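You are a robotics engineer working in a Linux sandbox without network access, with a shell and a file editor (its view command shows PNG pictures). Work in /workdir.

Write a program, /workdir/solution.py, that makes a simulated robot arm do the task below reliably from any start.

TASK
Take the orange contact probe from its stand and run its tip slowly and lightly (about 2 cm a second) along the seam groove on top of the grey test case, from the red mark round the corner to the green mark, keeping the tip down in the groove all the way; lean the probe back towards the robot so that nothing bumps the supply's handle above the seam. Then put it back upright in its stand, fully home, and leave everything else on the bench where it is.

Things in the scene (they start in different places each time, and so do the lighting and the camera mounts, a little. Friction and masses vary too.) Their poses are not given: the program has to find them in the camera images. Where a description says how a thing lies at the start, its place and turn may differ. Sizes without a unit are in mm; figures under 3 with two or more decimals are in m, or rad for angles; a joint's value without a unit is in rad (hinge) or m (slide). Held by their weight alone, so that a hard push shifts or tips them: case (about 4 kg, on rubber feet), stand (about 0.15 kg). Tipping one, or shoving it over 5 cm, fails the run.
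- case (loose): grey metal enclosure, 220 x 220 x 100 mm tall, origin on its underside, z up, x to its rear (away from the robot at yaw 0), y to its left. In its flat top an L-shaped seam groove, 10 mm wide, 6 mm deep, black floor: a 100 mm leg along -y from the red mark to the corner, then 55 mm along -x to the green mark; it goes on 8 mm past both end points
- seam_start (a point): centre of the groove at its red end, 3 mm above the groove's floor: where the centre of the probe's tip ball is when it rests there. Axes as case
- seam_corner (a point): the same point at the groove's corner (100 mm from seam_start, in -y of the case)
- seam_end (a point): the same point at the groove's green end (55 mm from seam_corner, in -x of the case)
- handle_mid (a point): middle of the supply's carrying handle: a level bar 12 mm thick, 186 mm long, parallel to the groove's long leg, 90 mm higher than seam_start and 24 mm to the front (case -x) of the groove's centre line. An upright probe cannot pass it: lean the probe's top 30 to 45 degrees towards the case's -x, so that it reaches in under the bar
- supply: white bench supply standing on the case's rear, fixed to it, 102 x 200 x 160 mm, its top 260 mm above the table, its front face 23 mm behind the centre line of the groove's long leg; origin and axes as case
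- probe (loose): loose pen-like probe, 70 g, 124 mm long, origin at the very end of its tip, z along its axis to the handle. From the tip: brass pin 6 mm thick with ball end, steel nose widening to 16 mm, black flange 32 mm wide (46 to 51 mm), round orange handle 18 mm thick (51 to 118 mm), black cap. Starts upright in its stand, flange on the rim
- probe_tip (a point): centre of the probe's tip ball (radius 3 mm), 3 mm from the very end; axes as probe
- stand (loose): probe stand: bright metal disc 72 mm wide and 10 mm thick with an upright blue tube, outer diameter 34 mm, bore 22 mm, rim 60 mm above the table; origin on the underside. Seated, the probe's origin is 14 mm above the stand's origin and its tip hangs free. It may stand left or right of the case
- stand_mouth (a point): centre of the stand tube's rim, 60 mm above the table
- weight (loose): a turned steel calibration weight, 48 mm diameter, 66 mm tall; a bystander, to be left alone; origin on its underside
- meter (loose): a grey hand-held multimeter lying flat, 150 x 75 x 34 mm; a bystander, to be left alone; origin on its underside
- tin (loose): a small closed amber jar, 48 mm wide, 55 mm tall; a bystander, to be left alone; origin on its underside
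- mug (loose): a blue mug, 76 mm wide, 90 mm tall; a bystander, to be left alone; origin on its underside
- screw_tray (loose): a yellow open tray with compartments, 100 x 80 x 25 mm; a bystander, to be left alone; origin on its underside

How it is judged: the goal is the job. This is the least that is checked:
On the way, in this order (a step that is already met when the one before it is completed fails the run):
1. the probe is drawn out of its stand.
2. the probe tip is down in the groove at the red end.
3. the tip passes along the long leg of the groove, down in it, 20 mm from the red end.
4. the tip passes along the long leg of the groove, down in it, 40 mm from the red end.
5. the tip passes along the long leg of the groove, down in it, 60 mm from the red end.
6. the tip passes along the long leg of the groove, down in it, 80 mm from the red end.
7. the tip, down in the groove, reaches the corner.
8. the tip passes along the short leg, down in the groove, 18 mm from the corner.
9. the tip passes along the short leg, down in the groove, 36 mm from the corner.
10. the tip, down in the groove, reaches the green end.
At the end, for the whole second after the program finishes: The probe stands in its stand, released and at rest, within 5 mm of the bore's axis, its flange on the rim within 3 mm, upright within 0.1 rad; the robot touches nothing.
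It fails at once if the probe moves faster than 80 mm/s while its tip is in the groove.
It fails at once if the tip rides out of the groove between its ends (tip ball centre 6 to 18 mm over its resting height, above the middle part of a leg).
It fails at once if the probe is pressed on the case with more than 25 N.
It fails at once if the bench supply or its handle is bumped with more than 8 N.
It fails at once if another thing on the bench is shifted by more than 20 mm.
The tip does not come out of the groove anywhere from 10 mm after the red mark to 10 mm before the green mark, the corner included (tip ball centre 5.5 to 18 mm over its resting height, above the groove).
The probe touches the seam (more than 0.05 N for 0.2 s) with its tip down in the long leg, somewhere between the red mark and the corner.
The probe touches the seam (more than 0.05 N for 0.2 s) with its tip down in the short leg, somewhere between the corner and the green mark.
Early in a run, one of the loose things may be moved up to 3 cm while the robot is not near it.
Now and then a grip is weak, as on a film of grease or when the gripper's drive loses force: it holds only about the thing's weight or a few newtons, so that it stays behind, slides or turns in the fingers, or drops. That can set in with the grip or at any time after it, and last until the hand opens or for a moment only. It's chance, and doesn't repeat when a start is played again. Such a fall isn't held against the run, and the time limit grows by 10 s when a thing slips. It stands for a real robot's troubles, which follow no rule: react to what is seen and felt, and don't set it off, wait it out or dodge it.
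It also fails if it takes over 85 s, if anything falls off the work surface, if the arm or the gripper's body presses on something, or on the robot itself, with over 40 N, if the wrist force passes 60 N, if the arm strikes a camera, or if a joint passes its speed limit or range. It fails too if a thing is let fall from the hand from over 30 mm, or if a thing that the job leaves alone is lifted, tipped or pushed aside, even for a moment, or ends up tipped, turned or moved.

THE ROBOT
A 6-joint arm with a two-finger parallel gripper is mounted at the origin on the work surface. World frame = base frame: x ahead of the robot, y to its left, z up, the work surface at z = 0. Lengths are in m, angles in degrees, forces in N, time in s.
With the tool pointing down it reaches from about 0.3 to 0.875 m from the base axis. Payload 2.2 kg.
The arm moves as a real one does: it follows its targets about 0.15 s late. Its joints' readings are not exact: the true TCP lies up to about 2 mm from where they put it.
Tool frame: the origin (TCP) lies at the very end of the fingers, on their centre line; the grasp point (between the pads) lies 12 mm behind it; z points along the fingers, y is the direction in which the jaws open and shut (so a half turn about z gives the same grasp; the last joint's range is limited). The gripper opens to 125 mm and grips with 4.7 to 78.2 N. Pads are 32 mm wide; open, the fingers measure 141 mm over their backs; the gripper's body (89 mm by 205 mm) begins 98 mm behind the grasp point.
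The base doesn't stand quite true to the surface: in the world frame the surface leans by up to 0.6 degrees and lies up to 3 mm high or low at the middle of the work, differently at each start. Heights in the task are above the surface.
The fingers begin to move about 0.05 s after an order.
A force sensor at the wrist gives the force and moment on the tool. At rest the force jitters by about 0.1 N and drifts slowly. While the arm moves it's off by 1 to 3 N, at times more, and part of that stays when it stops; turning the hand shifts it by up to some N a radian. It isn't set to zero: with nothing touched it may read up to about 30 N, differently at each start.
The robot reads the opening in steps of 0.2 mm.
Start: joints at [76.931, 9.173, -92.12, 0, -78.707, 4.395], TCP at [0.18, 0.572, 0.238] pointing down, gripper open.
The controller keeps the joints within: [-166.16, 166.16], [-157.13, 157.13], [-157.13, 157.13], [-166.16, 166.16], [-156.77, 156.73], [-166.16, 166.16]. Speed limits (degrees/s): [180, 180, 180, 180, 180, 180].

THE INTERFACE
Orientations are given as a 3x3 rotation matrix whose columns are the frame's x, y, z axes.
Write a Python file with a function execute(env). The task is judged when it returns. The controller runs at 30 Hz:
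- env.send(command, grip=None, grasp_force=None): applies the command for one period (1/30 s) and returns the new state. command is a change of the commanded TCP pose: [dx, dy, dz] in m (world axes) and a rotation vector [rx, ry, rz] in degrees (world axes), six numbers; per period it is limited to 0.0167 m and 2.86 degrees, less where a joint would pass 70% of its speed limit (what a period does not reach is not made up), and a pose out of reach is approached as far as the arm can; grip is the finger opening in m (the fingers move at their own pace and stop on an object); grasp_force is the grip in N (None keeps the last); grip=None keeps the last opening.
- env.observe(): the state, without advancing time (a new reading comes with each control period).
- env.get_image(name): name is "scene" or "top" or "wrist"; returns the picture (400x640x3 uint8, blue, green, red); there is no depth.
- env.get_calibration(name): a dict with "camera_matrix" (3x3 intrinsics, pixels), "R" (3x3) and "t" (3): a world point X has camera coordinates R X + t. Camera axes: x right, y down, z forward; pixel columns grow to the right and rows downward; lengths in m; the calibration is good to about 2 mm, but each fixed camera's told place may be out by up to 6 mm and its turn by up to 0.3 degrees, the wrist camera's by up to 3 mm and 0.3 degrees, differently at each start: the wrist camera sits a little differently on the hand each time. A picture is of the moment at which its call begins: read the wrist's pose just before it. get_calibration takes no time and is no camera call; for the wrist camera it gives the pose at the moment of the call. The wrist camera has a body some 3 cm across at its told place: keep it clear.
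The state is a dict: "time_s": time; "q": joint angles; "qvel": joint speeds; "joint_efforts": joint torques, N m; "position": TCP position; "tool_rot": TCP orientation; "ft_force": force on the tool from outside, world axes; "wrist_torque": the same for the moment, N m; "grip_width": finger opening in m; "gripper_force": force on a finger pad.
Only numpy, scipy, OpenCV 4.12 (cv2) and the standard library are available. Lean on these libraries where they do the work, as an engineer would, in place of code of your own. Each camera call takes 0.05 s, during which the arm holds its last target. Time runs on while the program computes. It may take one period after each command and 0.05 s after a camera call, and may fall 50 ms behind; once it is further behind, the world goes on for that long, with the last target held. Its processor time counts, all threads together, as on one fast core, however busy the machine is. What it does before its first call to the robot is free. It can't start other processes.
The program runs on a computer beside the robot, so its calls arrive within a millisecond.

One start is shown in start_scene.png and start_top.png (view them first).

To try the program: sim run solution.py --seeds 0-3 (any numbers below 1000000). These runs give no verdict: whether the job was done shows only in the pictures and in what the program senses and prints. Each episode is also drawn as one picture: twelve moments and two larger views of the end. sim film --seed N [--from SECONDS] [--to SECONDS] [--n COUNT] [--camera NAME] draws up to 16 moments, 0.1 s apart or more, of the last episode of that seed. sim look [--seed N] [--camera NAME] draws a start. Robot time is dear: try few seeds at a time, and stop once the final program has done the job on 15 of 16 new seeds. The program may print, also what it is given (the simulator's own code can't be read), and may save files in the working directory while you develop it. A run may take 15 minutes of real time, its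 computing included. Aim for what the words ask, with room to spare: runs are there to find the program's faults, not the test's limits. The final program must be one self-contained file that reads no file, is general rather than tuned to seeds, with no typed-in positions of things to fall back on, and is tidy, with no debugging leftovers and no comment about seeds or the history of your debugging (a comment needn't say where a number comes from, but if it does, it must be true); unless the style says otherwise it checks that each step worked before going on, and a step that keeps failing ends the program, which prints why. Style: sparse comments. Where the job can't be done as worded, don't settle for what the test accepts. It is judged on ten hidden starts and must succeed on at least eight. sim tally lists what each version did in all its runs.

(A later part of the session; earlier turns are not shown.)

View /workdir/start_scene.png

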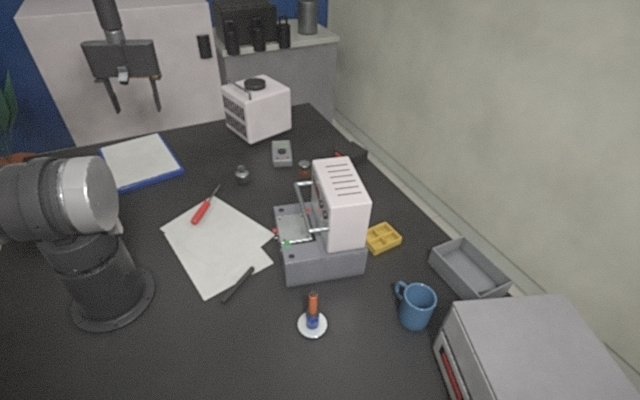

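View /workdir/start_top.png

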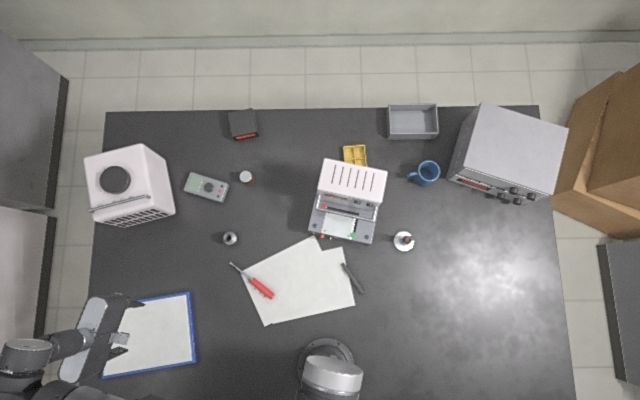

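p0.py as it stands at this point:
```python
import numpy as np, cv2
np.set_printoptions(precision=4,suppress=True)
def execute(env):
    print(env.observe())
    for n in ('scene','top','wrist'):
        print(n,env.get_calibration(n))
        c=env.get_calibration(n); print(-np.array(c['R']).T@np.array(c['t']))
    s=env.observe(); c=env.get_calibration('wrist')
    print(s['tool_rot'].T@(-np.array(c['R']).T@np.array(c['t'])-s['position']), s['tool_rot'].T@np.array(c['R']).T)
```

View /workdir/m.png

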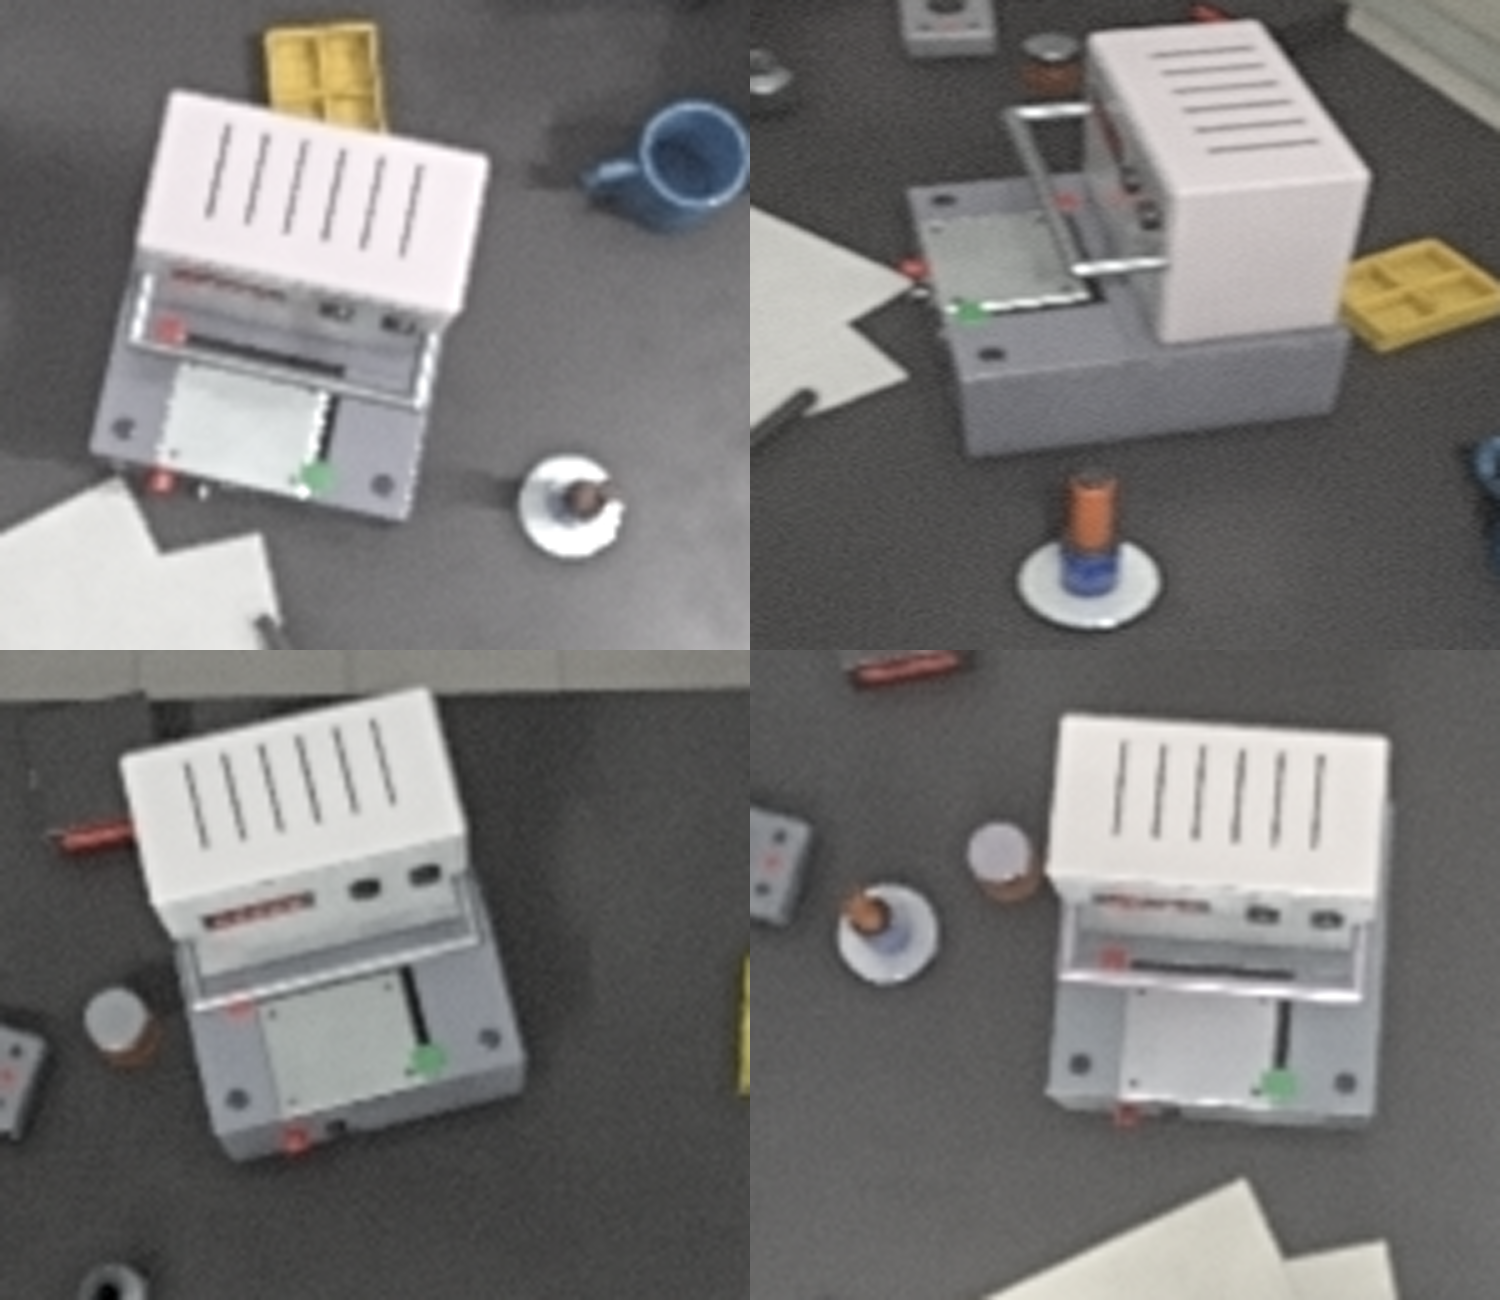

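```bash
cd /workdir; mkdir -p d; cat > p0.py <<'E'
import numpy as np, pickle, os, time
def execute(env):
    D={n:(env.get_calibration(n),env.get_image(n)) for n in ('scene','top','wrist')}
    D['s']=env.observe()
    k=int(abs(D['top'][0]['t'][0])*1e7)
    pickle.dump(D,open(f'/workdir/d/still_{k}.pkl','wb')); print(k)
E
sim run p0.py --seeds 0-7 | grep -v peaks; ls d; python3 -c "
import cv2,numpy as np,pickle,glob
I=[pickle.load(open(f,'rb'))['scene'][1] for f in sorted(glob.glob('d/still*'))]
cv2.imwrite('m.png',np.vstack([np.hstack(I[k:k+2]) for k in (0,2,4,6)]))"
```

View /workdir/m.png

```text
seed 0: ran (1.45 s)
  printed:
    65571
seed 1: ran (1.45 s)
  printed:
    165290
seed 2: ran (1.45 s)
  printed:
    196244
seed 3: ran (1.45 s)
  printed:
    33545
seed 4: ran (1.45 s)
  printed:
    34039
seed 5: ran (1.45 s)
  printed:
    1822
seed 6: ran (1.45 s)
  printed:
    201103
seed 7: ran (1.45 s)
  printed:
    14373
8 run
still_14373.pkl
still_165290.pkl
still_1822.pkl
still_196244.pkl
still_201103.pkl
still_33545.pkl
still_34039.pkl
still_65571.pkl
```

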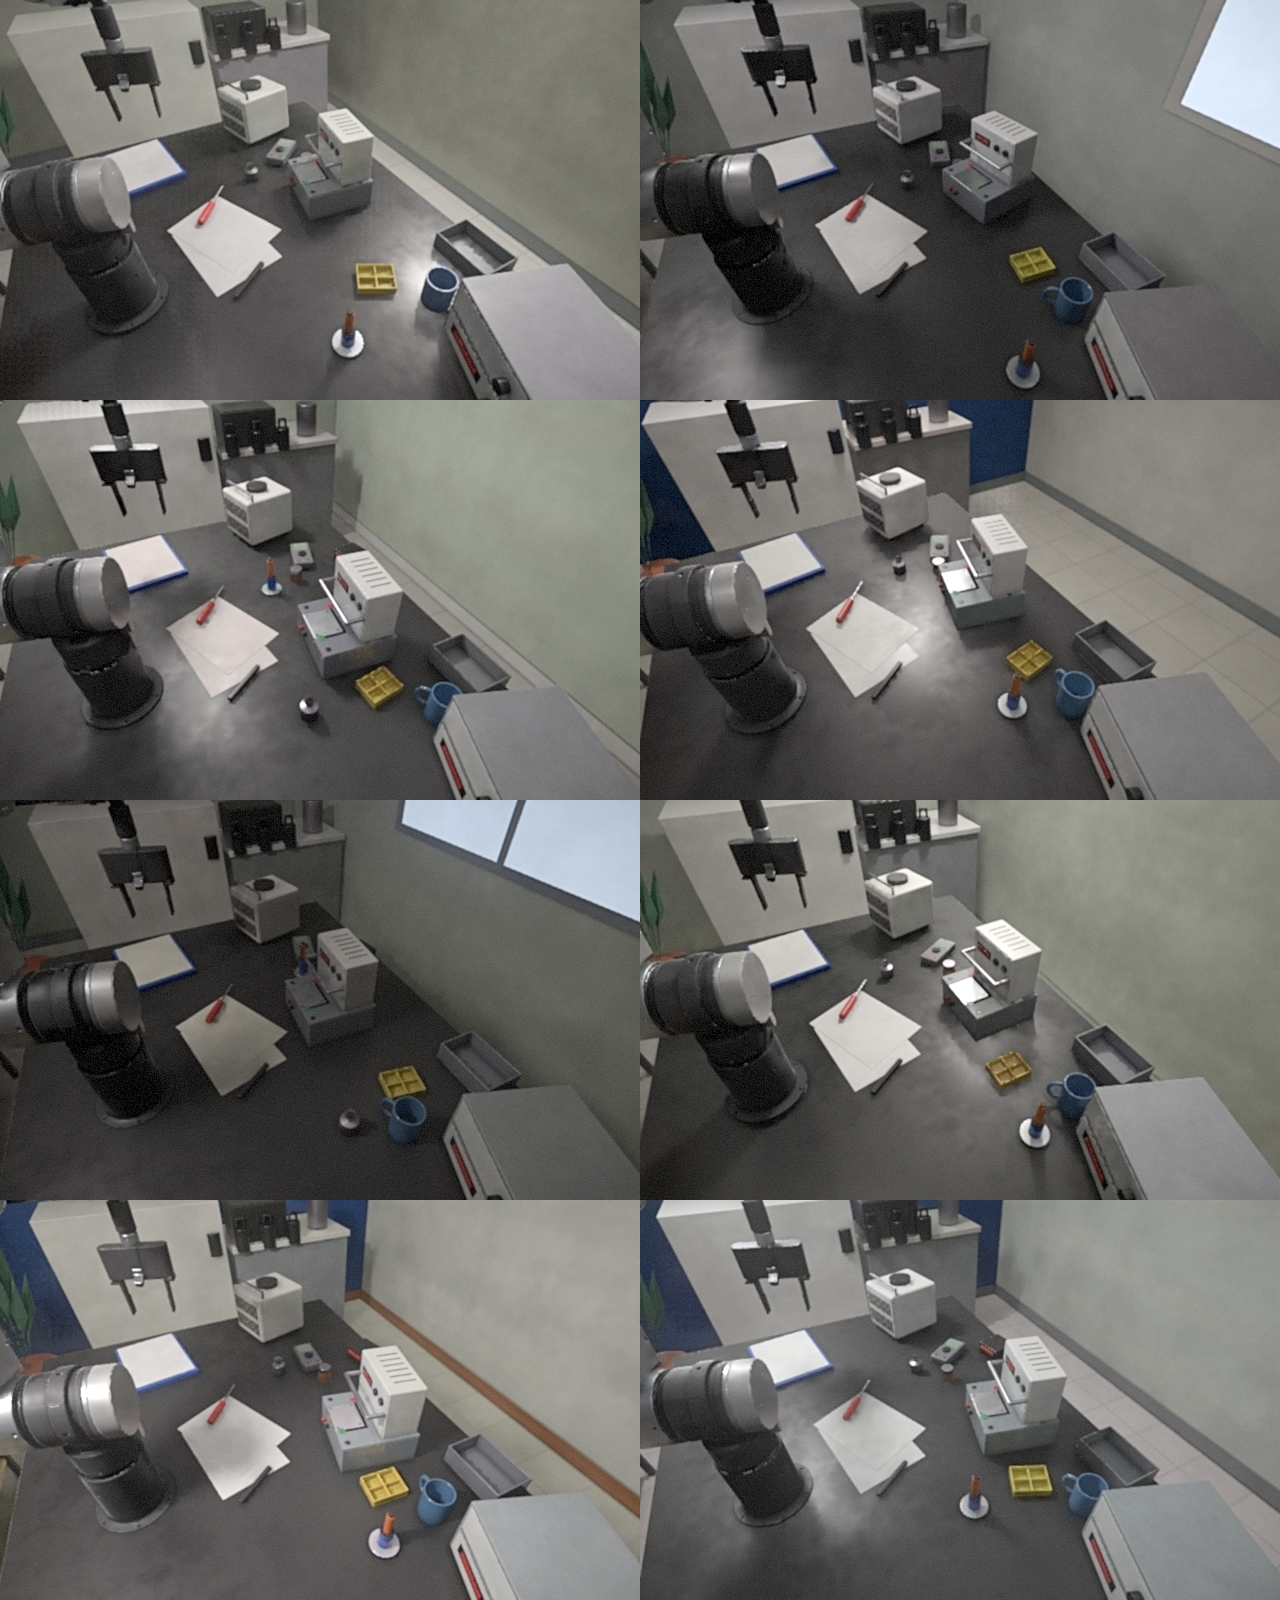

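```bash
cd /workdir; cat > base.py <<'E'
import numpy as np, cv2
from scipy.spatial.transform import Rotation as Rot
from scipy import ndimage
class View:
    def __init__(s,cal,img):
        s.K,s.R,s.t=(np.array(cal[k],float) for k in ('camera_matrix','R','t')); s.img=img; s.eye=-s.R.T@s.t
    def project(s,X):
        p=(np.asarray(X)@s.R.T+s.t)@s.K.T
        return p[...,:2]/p[...,2:]
    def on_plane(s,uv,z):
        uv=np.asarray(uv,float)
        d=np.concatenate([uv,np.ones(uv.shape[:-1]+(1,))],-1)@np.linalg.inv(s.K).T@s.R
        return s.eye+d*(z-s.eye[2])/d[...,2:]
    def sample(s,im,X):
        uv=s.project(X).astype(np.float32)
        return cv2.remap(im,uv[...,0],uv[...,1],cv2.INTER_LINEAR)
def tints(img):
    b,g,r=cv2.split(img.astype(np.float32)); s=b+g+r+45
    return dict(orange=np.clip(np.minimum(r-g,2.5*(g-b))/s*6,0,1),blue=np.clip((b-np.maximum(g,r))/s*8,0,1),
      green=np.clip((g-np.maximum(r,b))/s*8,0,1),red=np.clip((r-g-2*abs(g-b))/s*5,0,1),grey=(s-45)/765)
def grid(xs,ys,z):
    X,Y=np.meshgrid(xs,ys,indexing='ij'); return np.stack([X,Y,np.full_like(X,z)],-1)
def coarse_stand(views):
    xs,ys=np.arange(.25,.9,.004),np.arange(-.6,.6,.004)
    sc=0
    for v in views:
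        T=tints(v.img); o=cv2.dilate(T['orange'],np.ones((3,3))); b=cv2.dilate(T['blue'],np.ones((3,3)))
        O=np.mean([v.sample(cv2.blur(o,(3,3)),grid(xs,ys,z)) for z in (.08,.095,.11,.125)],0)
        B=np.mean([v.sample(cv2.blur(b,(3,3)),grid(xs,ys,z)) for z in (.015,.03)],0)
        g=v.sample(T['grey'],grid(xs,ys,.01))
        r=np.hypot(*np.mgrid[-13:14,-13:14])*.004
        k1=(abs(r-.028)<.005);k2=abs(r-.046)<.005
        D=cv2.filter2D(np.log(g+.05),-1,k1/k1.sum()-k2/k2.sum())
        sc=sc+O+np.sqrt(O*B)+.5*np.clip(D,0,1)*(O>.1)
    i,j=np.unravel_index(sc.argmax(),sc.shape)
    s2=sc.copy(); s2[max(i-12,0):i+12,max(j-12,0):j+12]=0
    return np.array([xs[i],ys[j]]),sc.max(),s2.max()
def coarse_green(v):
    xs,ys=np.arange(.25,.9,.002),np.arange(-.45,.45,.002)
    g=v.sample(tints(v.img)['green'],grid(xs,ys,.1))
    sc=cv2.GaussianBlur(g,(0,0),2.5)-cv2.GaussianBlur(g,(0,0),10)
    i,j=np.unravel_index(sc.argmax(),sc.shape)
    s2=sc.copy(); s2[max(i-12,0):i+12,max(j-12,0):j+12]=0
    return np.array([xs[i],ys[j]]),sc.max(),s2.max()
def coarse_yaw(v,green):
    g=cv2.GaussianBlur(tints(v.img)['grey'],(0,0),.7); best=[]
    for yaw in np.radians(np.arange(-40,41,1.5)):
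        Rz=Rot.from_rotvec([0,0,yaw]).as_matrix()
        P=grid(np.arange(.05,.23,.002),np.arange(-.1,.2,.002),.26)@Rz.T+[*green,0]
        im=v.sample(g,P)
        t=np.zeros((51+10,100+10),np.float32); t[5:-5,5:-5]=1
        m=cv2.matchTemplate(im,t,cv2.TM_CCOEFF_NORMED); i,j=np.unravel_index(m.argmax(),m.shape)
        best.append((m.max(),np.degrees(yaw),.05+.002*(i+5),-.1+.002*(j+55)))
    return max(best)
E
python3 -c "
from base import *
import pickle,glob,time
np.set_printoptions(precision=3,suppress=True)
for f in sorted(glob.glob('d/still*')):
    D=pickle.load(open(f,'rb')); V=[View(*D[n]) for n in ('top','scene')]
    t=time.time();g=coarse_green(V[0]); print(f,coarse_stand(V),g,np.array(coarse_yaw(V[0],g[0])),time.time()-t)
    s=D['s'];v=View(*D['wrist']);print('   ',s['tool_rot'].T@(v.eye-s['position']),v.K[0],s['position'])
"
```

```text
d/still_14373.pkl (array([ 0.434, -0.384]), np.float32(3.5753803), np.float32(0.7425936)) (array([0.578, 0.088]), np.float32(0.3389186), np.float32(0.085919835)) [ 0.841 -8.5    0.098  0.046] 0.22536921501159668
    [ 0.075  0.015 -0.207] [346.086   0.    317.495] [0.178 0.567 0.233]
d/still_165290.pkl (array([ 0.482, -0.456]), np.float32(3.496126), np.float32(0.5145415)) (array([0.63 , 0.062]), np.float32(0.39981398), np.float32(0.10156773)) [ 0.81  12.5    0.094  0.046] 0.22322607040405273
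    [ 0.075  0.015 -0.207] [346.086   0.    317.495] [0.178 0.567 0.229]
d/still_1822.pkl (array([0.514, 0.252]), np.float32(2.8784971), np.float32(1.1152006)) (array([ 0.522, -0.122]), np.float32(0.41781333), np.float32(0.11054749)) [ 0.856 -7.     0.094  0.048] 0.2460930347442627
    [ 0.075  0.015 -0.207] [346.086   0.    317.495] [0.179 0.572 0.234]
d/still_196244.pkl (array([ 0.554, -0.328]), np.float32(3.6677907), np.float32(0.99317217)) (array([0.592, 0.032]), np.float32(0.35640705), np.float32(0.0963121)) [  0.89  -11.5     0.096   0.046] 0.20472502708435059
    [ 0.075  0.015 -0.207] [346.086   0.    317.495] [0.178 0.567 0.229]
d/still_201103.pkl (array([0.63, 0.3 ]), np.float32(2.855502), np.float32(1.2654028)) (array([0.512, 0.008]), np.float32(0.34866172), np.float32(0.12627451)) [ 0.84  -4.     0.096  0.048] 0.21615958213806152
    [ 0.075  0.015 -0.207] [346.086   0.    317.495] [0.178 0.567 0.233]
d/still_33545.pkl (array([ 0.562, -0.42 ]), np.float32(3.9992642), np.float32(0.9316452)) (array([ 0.596, -0.036]), np.float32(0.41095802), np.float32(0.06095103)) [0.918 2.    0.096 0.05 ] 0.21930718421936035
    [ 0.075  0.015 -0.207] [346.086   0.    317.495] [0.178 0.568 0.233]
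d/still_34039.pkl (array([ 0.514, -0.388]), np.float32(3.8260248), np.float32(0.87227476)) (array([ 0.554, -0.106]), np.float32(0.31904823), np.float32(0.105899885)) [  0.77  -13.      0.094   0.048] 0.23868799209594727
    [ 0.075  0.015 -0.207] [346.086   0.    317.495] [0.179 0.573 0.238]
d/still_65571.pkl (array([ 0.458, -0.276]), np.float32(3.117704), np.float32(0.63656735)) (array([ 0.602, -0.086]), np.float32(0.3930713), np.float32(0.10564255)) [  0.798 -14.5     0.096   0.048] 0.28737664222717285
    [ 0.075  0.015 -0.207] [346.086   0.    317.495] [0.178 0.568 0.233]
```

```bash
cd /workdir; cat base.py > e1.py; cat >> e1.py <<'E'
import pickle
def pose(yaw,lean):
    return (Rot.from_euler('z',yaw,degrees=True)*Rot.from_euler('y',-lean,degrees=True)).as_matrix()@np.diag([1.,-1,-1])
class Arm:
    def __init__(s,env):
        s.env=env; s.s=env.observe(); s.p=s.s['position'].copy(); s.R=s.s['tool_rot'].copy(); s.log=[]; s.shots={}
    def step(s,p,R,**k):
        s.s=s.env.send(np.r_[p-s.p,Rot.from_matrix(R@s.R.T).as_rotvec(degrees=True)],**k); s.p=np.array(p); s.R=R
        s.log.append(dict(s.s,cp=s.p,cR=s.R))
    def move(s,p,R=None,v=.25,w=50,wait=12):
        R=s.R if R is None else R; p=np.array(p); p0,R0=s.p,s.R; rv=Rot.from_matrix(R@R0.T).as_rotvec()
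        n=int(30*max(.4,1.57*np.linalg.norm(p-p0)/v,1.57*np.degrees(np.linalg.norm(rv))/w))
        for i in range(1,n+1):
            a=.5-.5*np.cos(np.pi*i/n); s.step(p0+a*(p-p0),Rot.from_rotvec(a*rv).as_matrix()@R0)
        s.wait(wait)
    def wait(s,n,**k):
        for _ in range(n): s.step(s.p,s.R,**k)
    def shot(s,tag,n='wrist'):
        st=s.env.observe(); c=s.env.get_calibration(n); im=s.env.get_image(n); s.shots[tag]=(c,im,st); return View(c,im)
def execute(env):
    a=Arm(env); V=[a.shot(n,n) for n in ('top','scene')]
    st=coarse_stand(V)[0]; g=coarse_green(V[0])[0]; yaw=coarse_yaw(V[0],g)[1]
    Rz=Rot.from_euler('z',yaw,degrees=True).as_matrix(); G=np.r_[g,.1]
    a.move([.38,.35,.36],pose(40,0),wait=0)
    for i,(off,lean,dy) in enumerate([((-.06,.05,.2),10,0),((-.04,.05,.10),30,0),((-.01,.05,.05),35,0)]):
        a.move(G+Rz@off,pose(yaw+dy,lean)); a.shot(f'case{i}')
    a.move(G+Rz@(-.06,.05,.24),pose(yaw,0),wait=0)
    az=np.degrees(np.arctan2(st[1],st[0]))
    a.move([*st,.33],pose(az,0)); a.shot('st0')
    a.move([*st,.17]); a.shot('st1')
    a.move([*st,.17],pose(az+80,0)); a.shot('st2')
    a.move([*st,.17],pose(az-80,0)); a.shot('st3')
    a.move([*st,.17],pose(az,0)); a.wait(30,grip=.018); a.shot('st4'); a.shot('sc4','scene')
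    a.wait(30,grip=0.); a.shot('st5')
    pickle.dump((a.log,a.shots,st,g,yaw),open(f'/workdir/d/e1_{int(g[0]*1000)}.pkl','wb')); print(st,g,yaw)
E
sim run e1.py --seeds 0; sim run e1.py --seeds 6; ls d pics
```

```text
seed 0: ran (26.77 s, 0.11 s of it while the program computed)
  peaks (forces smoothed over 0.04 s; joint_speed as a share of its limit): {'wrist_N': 2.3, 'joint_speed': 0.41}
  printed:
    [ 0.458 -0.276] [ 0.602 -0.086] -14.500000000000002
seed 0 drawn, picture: /workdir/pics/film_10_0.png
1 run
seed 6: ran (26.23 s, 0.13 s of it while the program computed)
  peaks (forces smoothed over 0.04 s; joint_speed as a share of its limit): {'wrist_N': 2.22, 'joint_speed': 0.37}
  printed:
    [0.63 0.3 ] [0.512 0.008] -4.0
seed 6 drawn, picture: /workdir/pics/film_11_6.png
1 run
d:
e1_512.pkl
e1_602.pkl
still_14373.pkl
still_165290.pkl
still_1822.pkl
still_196244.pkl
still_201103.pkl
still_33545.pkl
still_34039.pkl
still_65571.pkl

pics:
film_10_0.png
film_11_6.png
look_1.png
look_2.png
look_3.png
look_4.png
look_5.png
look_6.png
look_7.png
```

```bash
cd /workdir; python3 -c "
import cv2,numpy as np,pickle
for n in (602,512):
    L,S,*_=pickle.load(open(f'd/e1_{n}.pkl','rb'))
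    I=[S[k][1] for k in 'case0 case1 case2 st0 st1 st2 st3 st4 st5'.split()]
    cv2.imwrite(f'm{n}.png',np.vstack([np.hstack(I[k:k+3]) for k in (0,3,6)]))
"; python3 -c "import matplotlib; print(matplotlib.__version__)"
```

View /workdir/m602.png

View /workdir/m512.png

View /workdir/pics/film_11_6.png

```text
Traceback (most recent call last):
  File "<string>", line 1, in <module>
    import matplotlib; print(matplotlib.__version__)
    ^^^^^^^^^^^^^^^^^
ModuleNotFoundError: No module named 'matplotlib'
```

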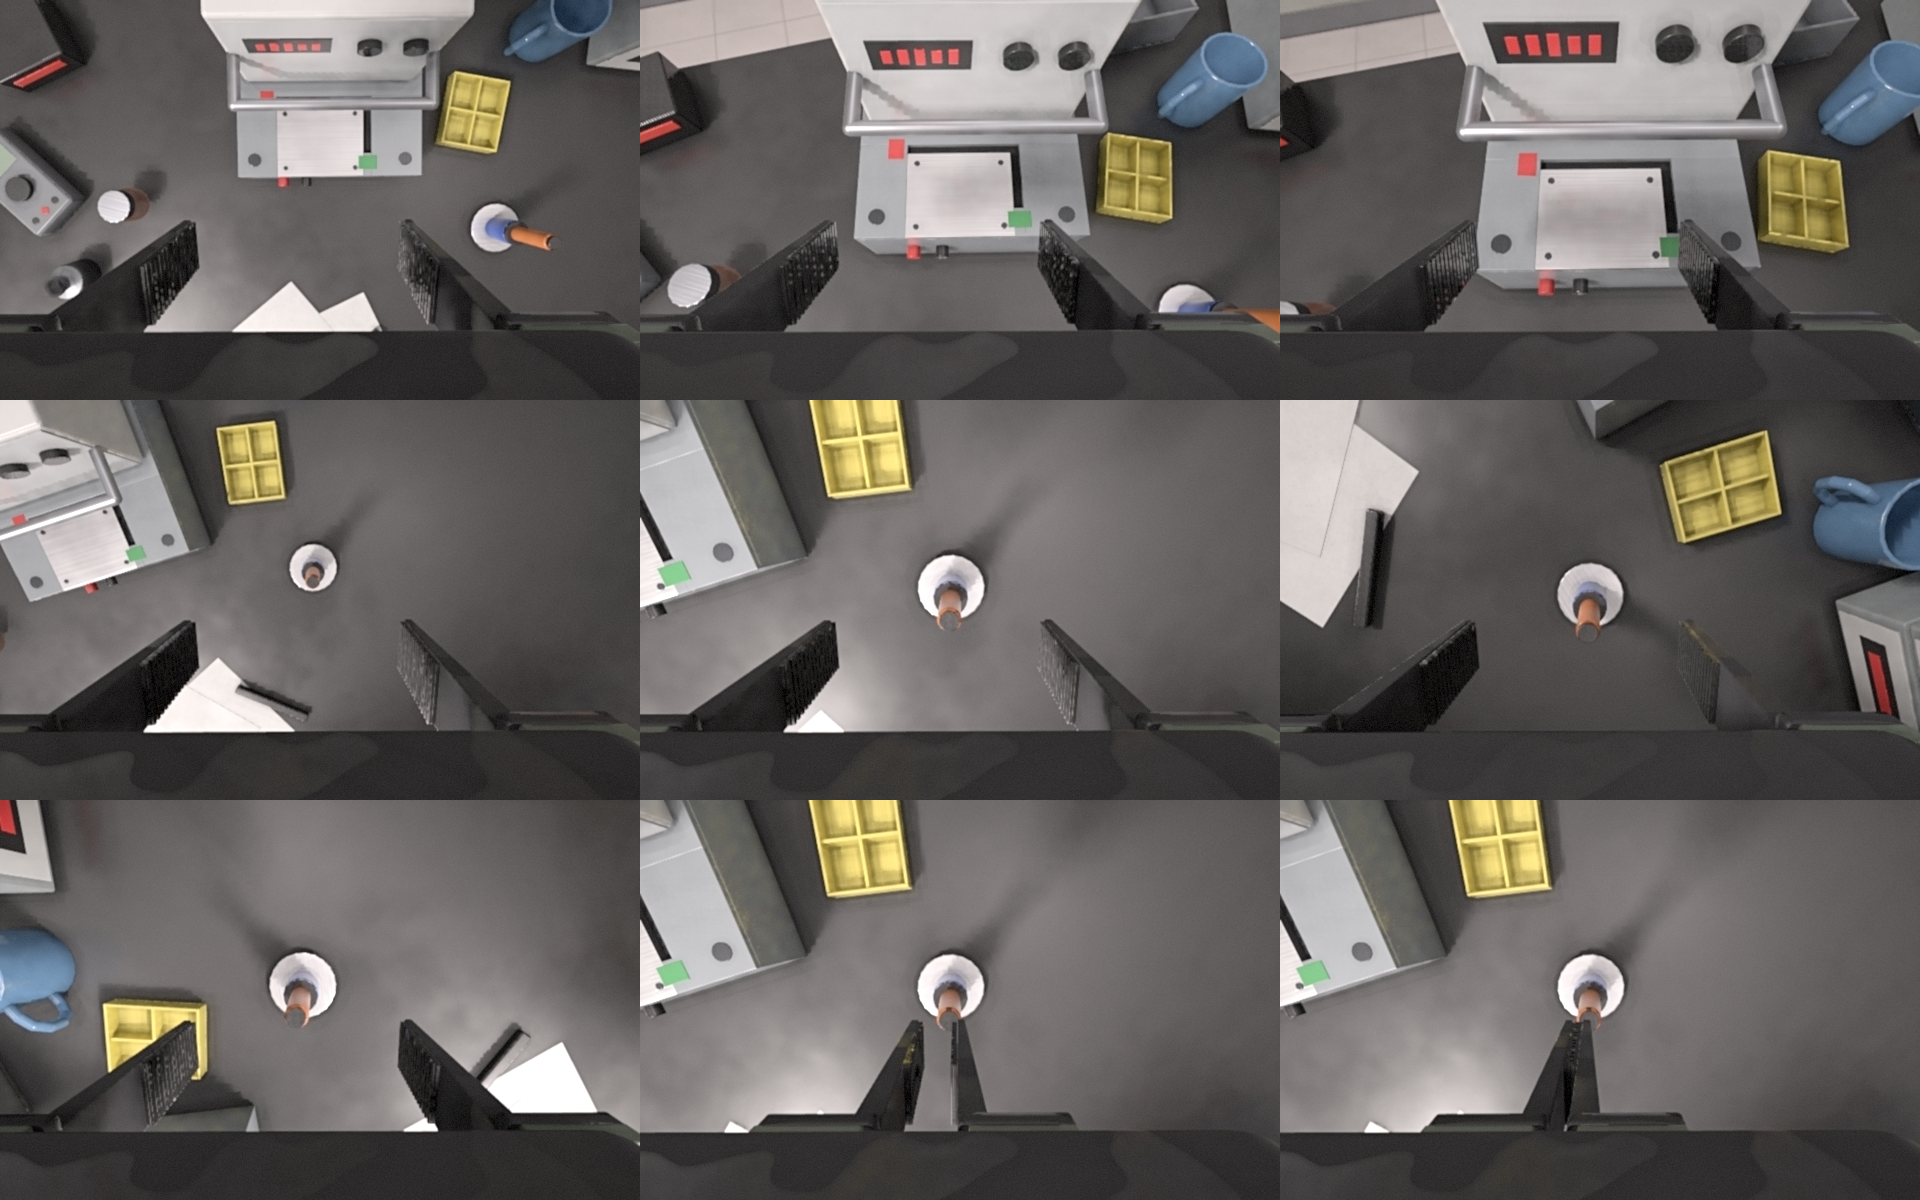

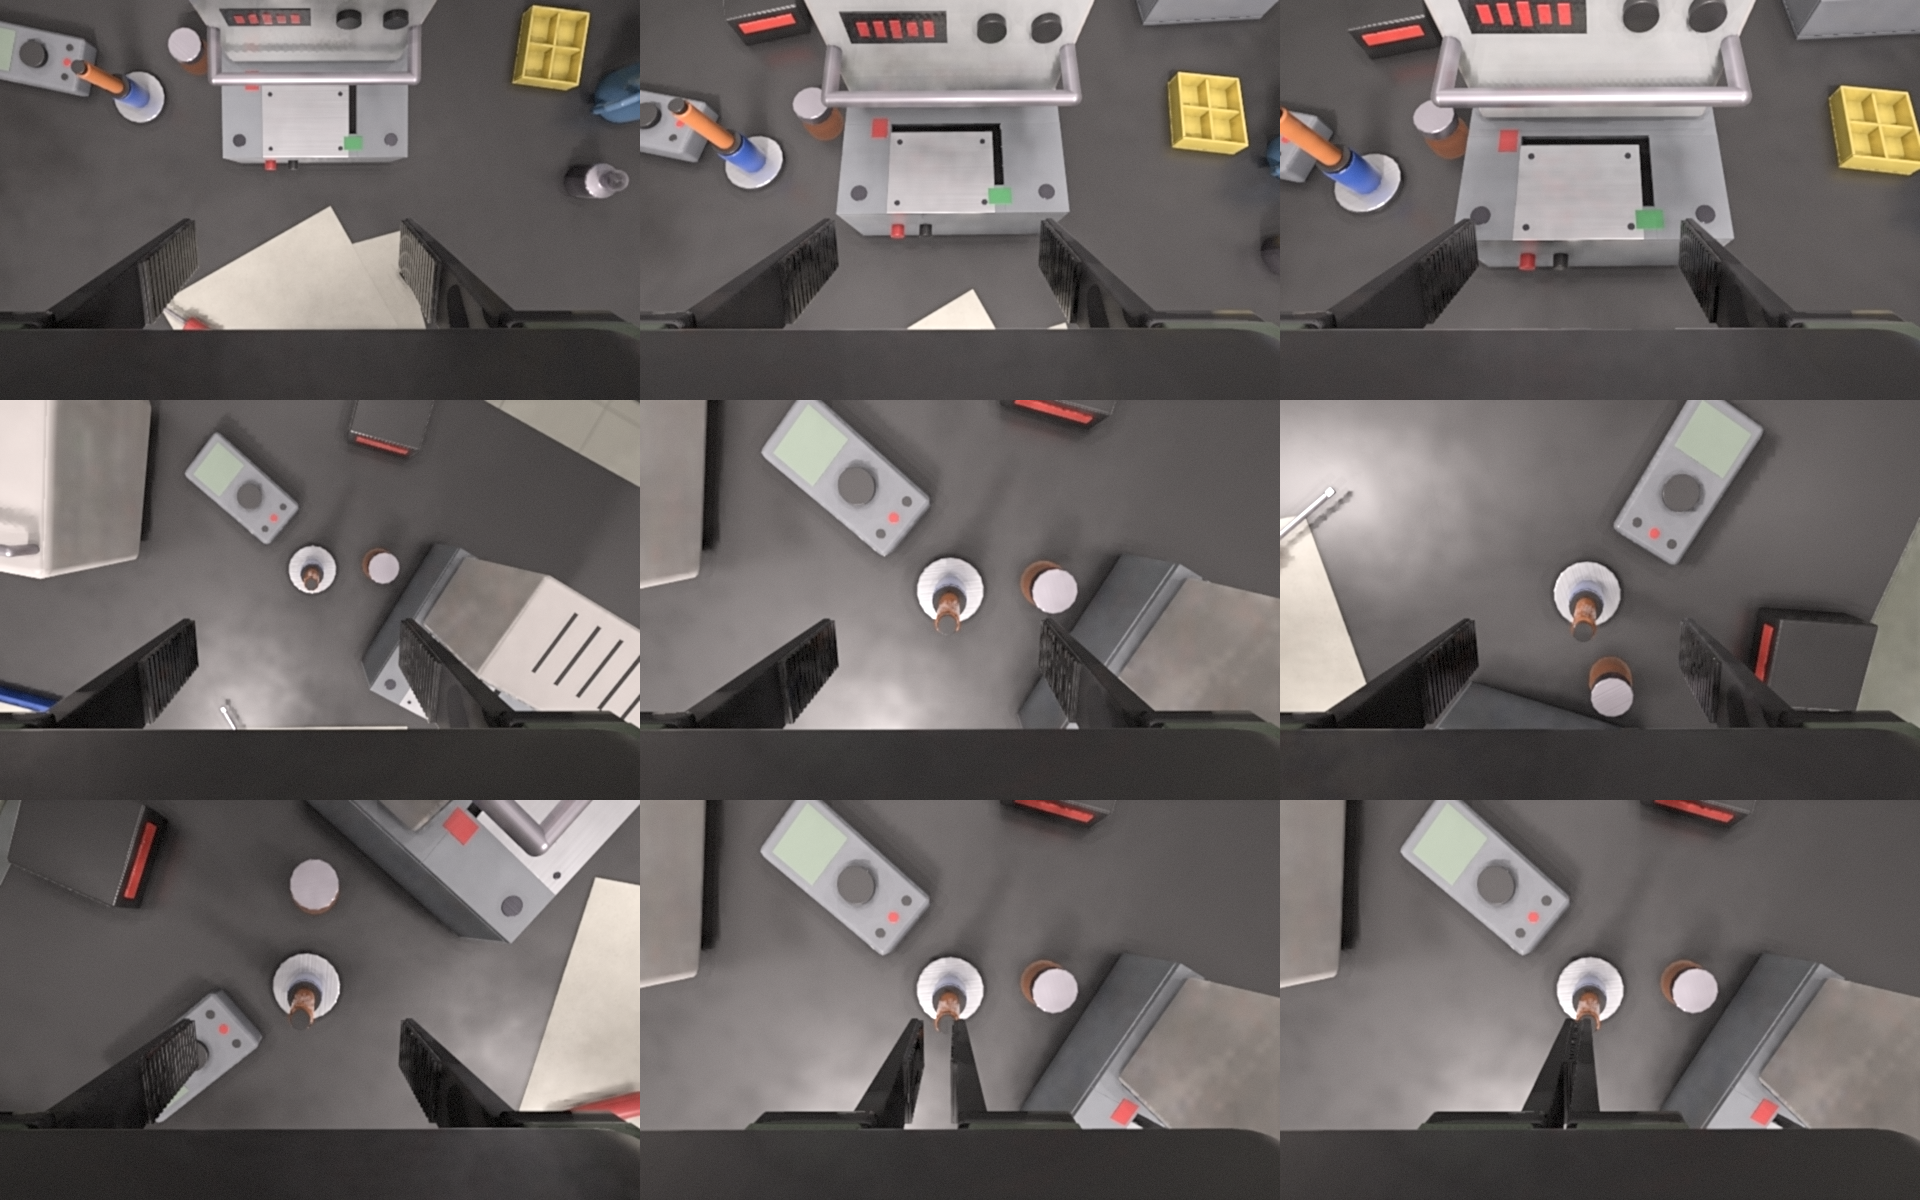

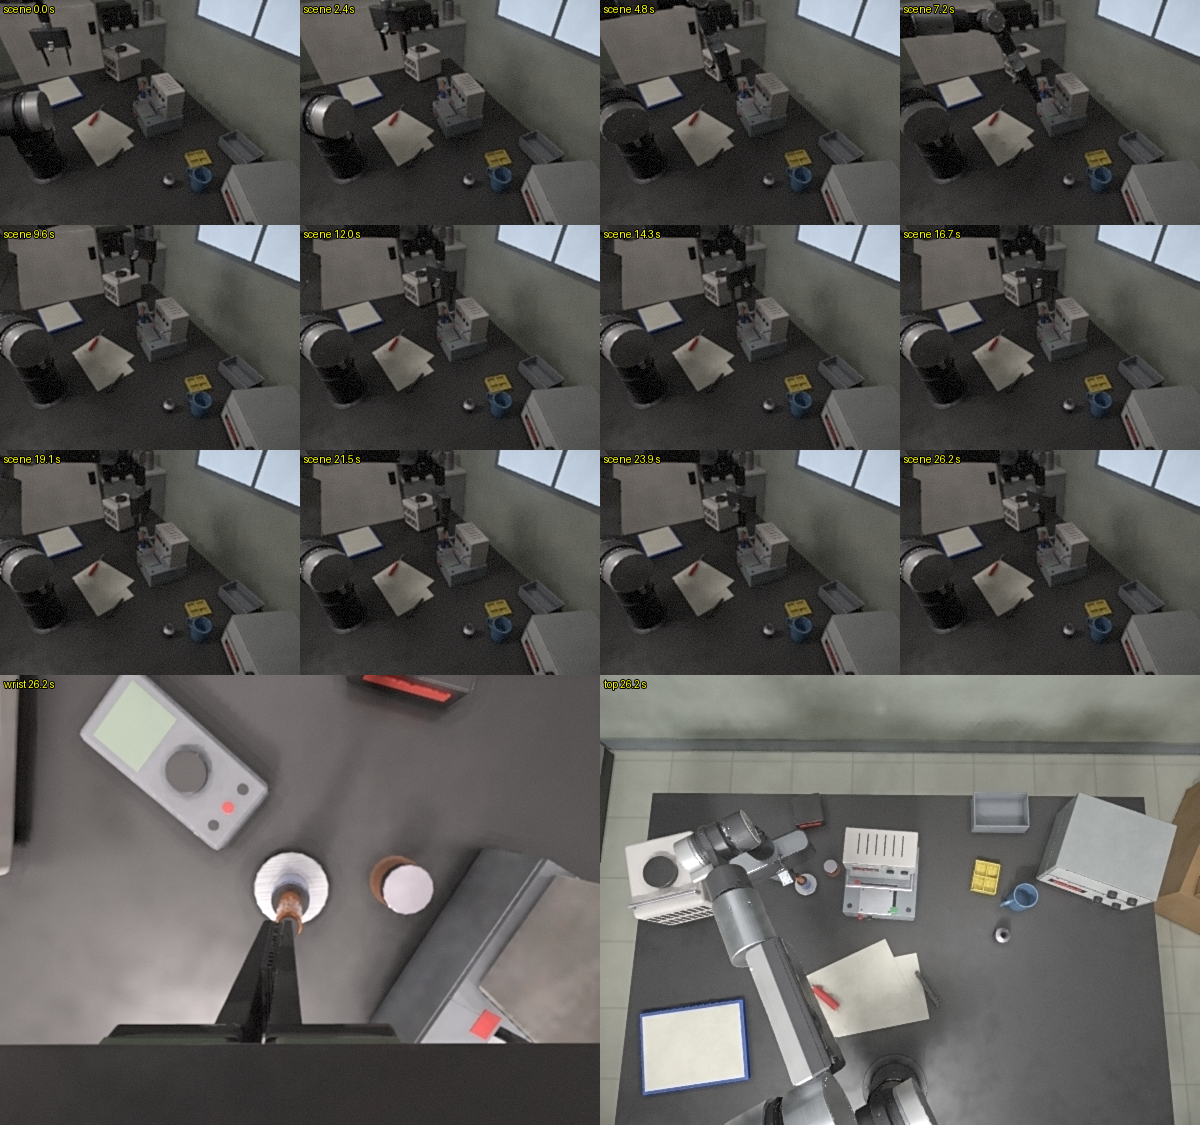

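```bash
cd /workdir; cat > plot.py <<'E'
import numpy as np,cv2
def plot(t,panels,fn='m.png',W=1700,H=210):
    out=[]
    for name,Y in panels:
        Y=np.asarray(Y,float).reshape(len(t),-1); im=np.full((H,W,3),255,np.uint8); lo,hi=np.nanmin(Y),np.nanmax(Y); hi+=1e-9
        fx=lambda x:60+(x-t[0])/(t[-1]-t[0])*(W-70); fy=lambda y:H-15-(y-lo)/(hi-lo)*(H-30)
        for y in np.linspace(lo,hi,5):
            cv2.line(im,(60,int(fy(y))),(W,int(fy(y))),(225,)*3); cv2.putText(im,f'{y:.3g}',(0,int(fy(y))+4),0,.4,(0,0,0))
        for x in range(int(t[0])+1,int(t[-1])+1):
            cv2.line(im,(int(fx(x)),0),(int(fx(x)),H),(225,)*3); cv2.putText(im,str(x),(int(fx(x)),H-2),0,.35,(0,0,0))
        for y,c in zip(Y.T,[(0,0,220),(0,150,0),(220,0,0),(0,0,0),(200,0,200),(0,160,200)]):
            cv2.polylines(im,[np.c_[fx(np.array(t)),fy(y)].astype(np.int32)],False,c,1,cv2.LINE_AA)
        cv2.putText(im,name,(70,14),0,.5,(0,0,0)); out.append(im)
    cv2.imwrite(fn,np.vstack(out))
E
cat > a1.py <<'E'
from base import *; import pickle; from plot import plot
from scipy.optimize import least_squares
np.set_printoptions(precision=4,suppress=True,linewidth=150)
L=pickle.load(open('d/e1_602.pkl','rb'))[0]; L2=pickle.load(open('d/e1_512.pkl','rb'))[0]
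A=lambda k,L=L:np.array([s[k] for s in L])
t=A('time_s')
er=Rot.from_matrix(A('tool_rot')@A('cR').transpose(0,2,1)).as_rotvec(degrees=True)
plot(t,[('p',A('position')),('err mm',np.clip(1000*(A('position')-A('cp')),-6,6)),('rot err',np.clip(er,-1,1)),('F',A('ft_force')-A('ft_force')[0]),('M',A('wrist_torque')-A('wrist_torque')[0]),('q',A('q')),('w',A('grip_width'))])
LL=(L+L2)[::10]; q=np.radians(A('q',LL)); P=A('position',LL); R=A('tool_rot',LL)
for i in range(0,len(LL),12): print(np.degrees(q[i]),P[i],R[i][:,2])
rz=lambda a:Rot.from_rotvec(np.outer(a,[0,0,1])).as_matrix(); ry=lambda a:Rot.from_rotvec(np.outer(a,[0,1,0])).as_matrix()
import itertools
for sg in itertools.product((1,-1),repeat=5):
    R1=rz(q[:,0]);R2=R1@ry(sg[0]*q[:,1]);R3=R2@ry(sg[1]*q[:,2]);R4=R3@rz(sg[2]*q[:,3]);R5=R4@ry(sg[3]*q[:,4]);R6=R5@rz(sg[4]*q[:,5])
    E=R6.transpose(0,2,1)@R
    if E.std(0).max()<.02:
        print(sg,E.mean(0),E.std(0).max())
        M=np.concatenate([R1,R2[...,[0,2]],R3[...,[0,2]],R4[...,:2],R6[...,2:]],2).reshape(-1,10)
        x=np.linalg.lstsq(M,P.ravel(),rcond=None)[0]; print(x,abs(M@x-P.ravel()).max())
E
python3 a1.py
```

View /workdir/m.png

```text
[ 76.9307   9.175  -92.7093   0.1363 -78.6934   4.3943] [0.178  0.5676 0.2329] [-0.0046 -0.0093 -0.9999]
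[  12.4543  -10.7751 -104.5019   -3.5234  -78.0069   18.0963] [0.5272 0.0453 0.3164] [ 0.1535 -0.0277 -0.9878]
[  3.4014  -0.0601 -92.0704  -1.0225 -85.4236  18.04  ] [ 0.5634 -0.0195  0.3327] [ 0.0458 -0.0151 -0.9988]
[ -25.5097    1.7599 -106.9422   -0.1409  -70.7153    1.9693] [ 0.46   -0.2714  0.1757] [ 0.0082 -0.0065 -0.9999]
[ -25.9764    1.9648 -106.6097    0.4618  -71.0021  -44.7177] [ 0.46   -0.2719  0.1762] [ 0.01    0.0036 -0.9999]
[ -25.1514    2.3251 -106.4245   -0.6195  -71.3009   85.9668] [ 0.4601 -0.2712  0.1756] [-0.0051 -0.0089 -0.9999]
[ -25.4817    1.7654 -106.9471   -0.1568  -70.7163    5.6193] [ 0.4601 -0.2713  0.1756] [ 0.0079 -0.0066 -0.9999]
[  29.7561  -18.9598 -109.674    -3.1479  -82.7935   18.3023] [0.4306 0.1687 0.3281] [ 0.1252  0.0088 -0.9921]
[  15.0077  -15.0559 -106.4902   -1.5857  -84.6363   19.2049] [0.465  0.0659 0.3255] [ 0.0733 -0.0089 -0.9973]
[ 29.5721  24.7775 -79.8435  -0.131  -74.7624   3.3863] [0.6323 0.3049 0.1758] [ 0.0104  0.0034 -0.9999]
[ 29.1789  25.0639 -79.3952   0.5458 -75.1734 -53.5778] [0.6324 0.3047 0.1757] [ 0.0011  0.0112 -0.9999]
[ 29.8484  25.3593 -79.1473  -0.6317 -75.525   84.5165] [0.6322 0.3049 0.1756] [ 0.0048 -0.0095 -0.9999]
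[ 29.5771  24.7882 -79.8522  -0.1416 -74.7618   4.1256] [0.6322 0.3049 0.1756] [ 0.0103  0.0031 -0.9999]
(1, -1, 1, -1, 1) [[-1. -0. -0.]
 [ 0. -1.  0.]
 [-0.  0.  1.]] 2.477462576646496e-16
[-0.      0.0159  0.3396  0.      0.4041 -0.      0.5444  0.     -0.0618  0.3934] 8.881784197001252e-16
```

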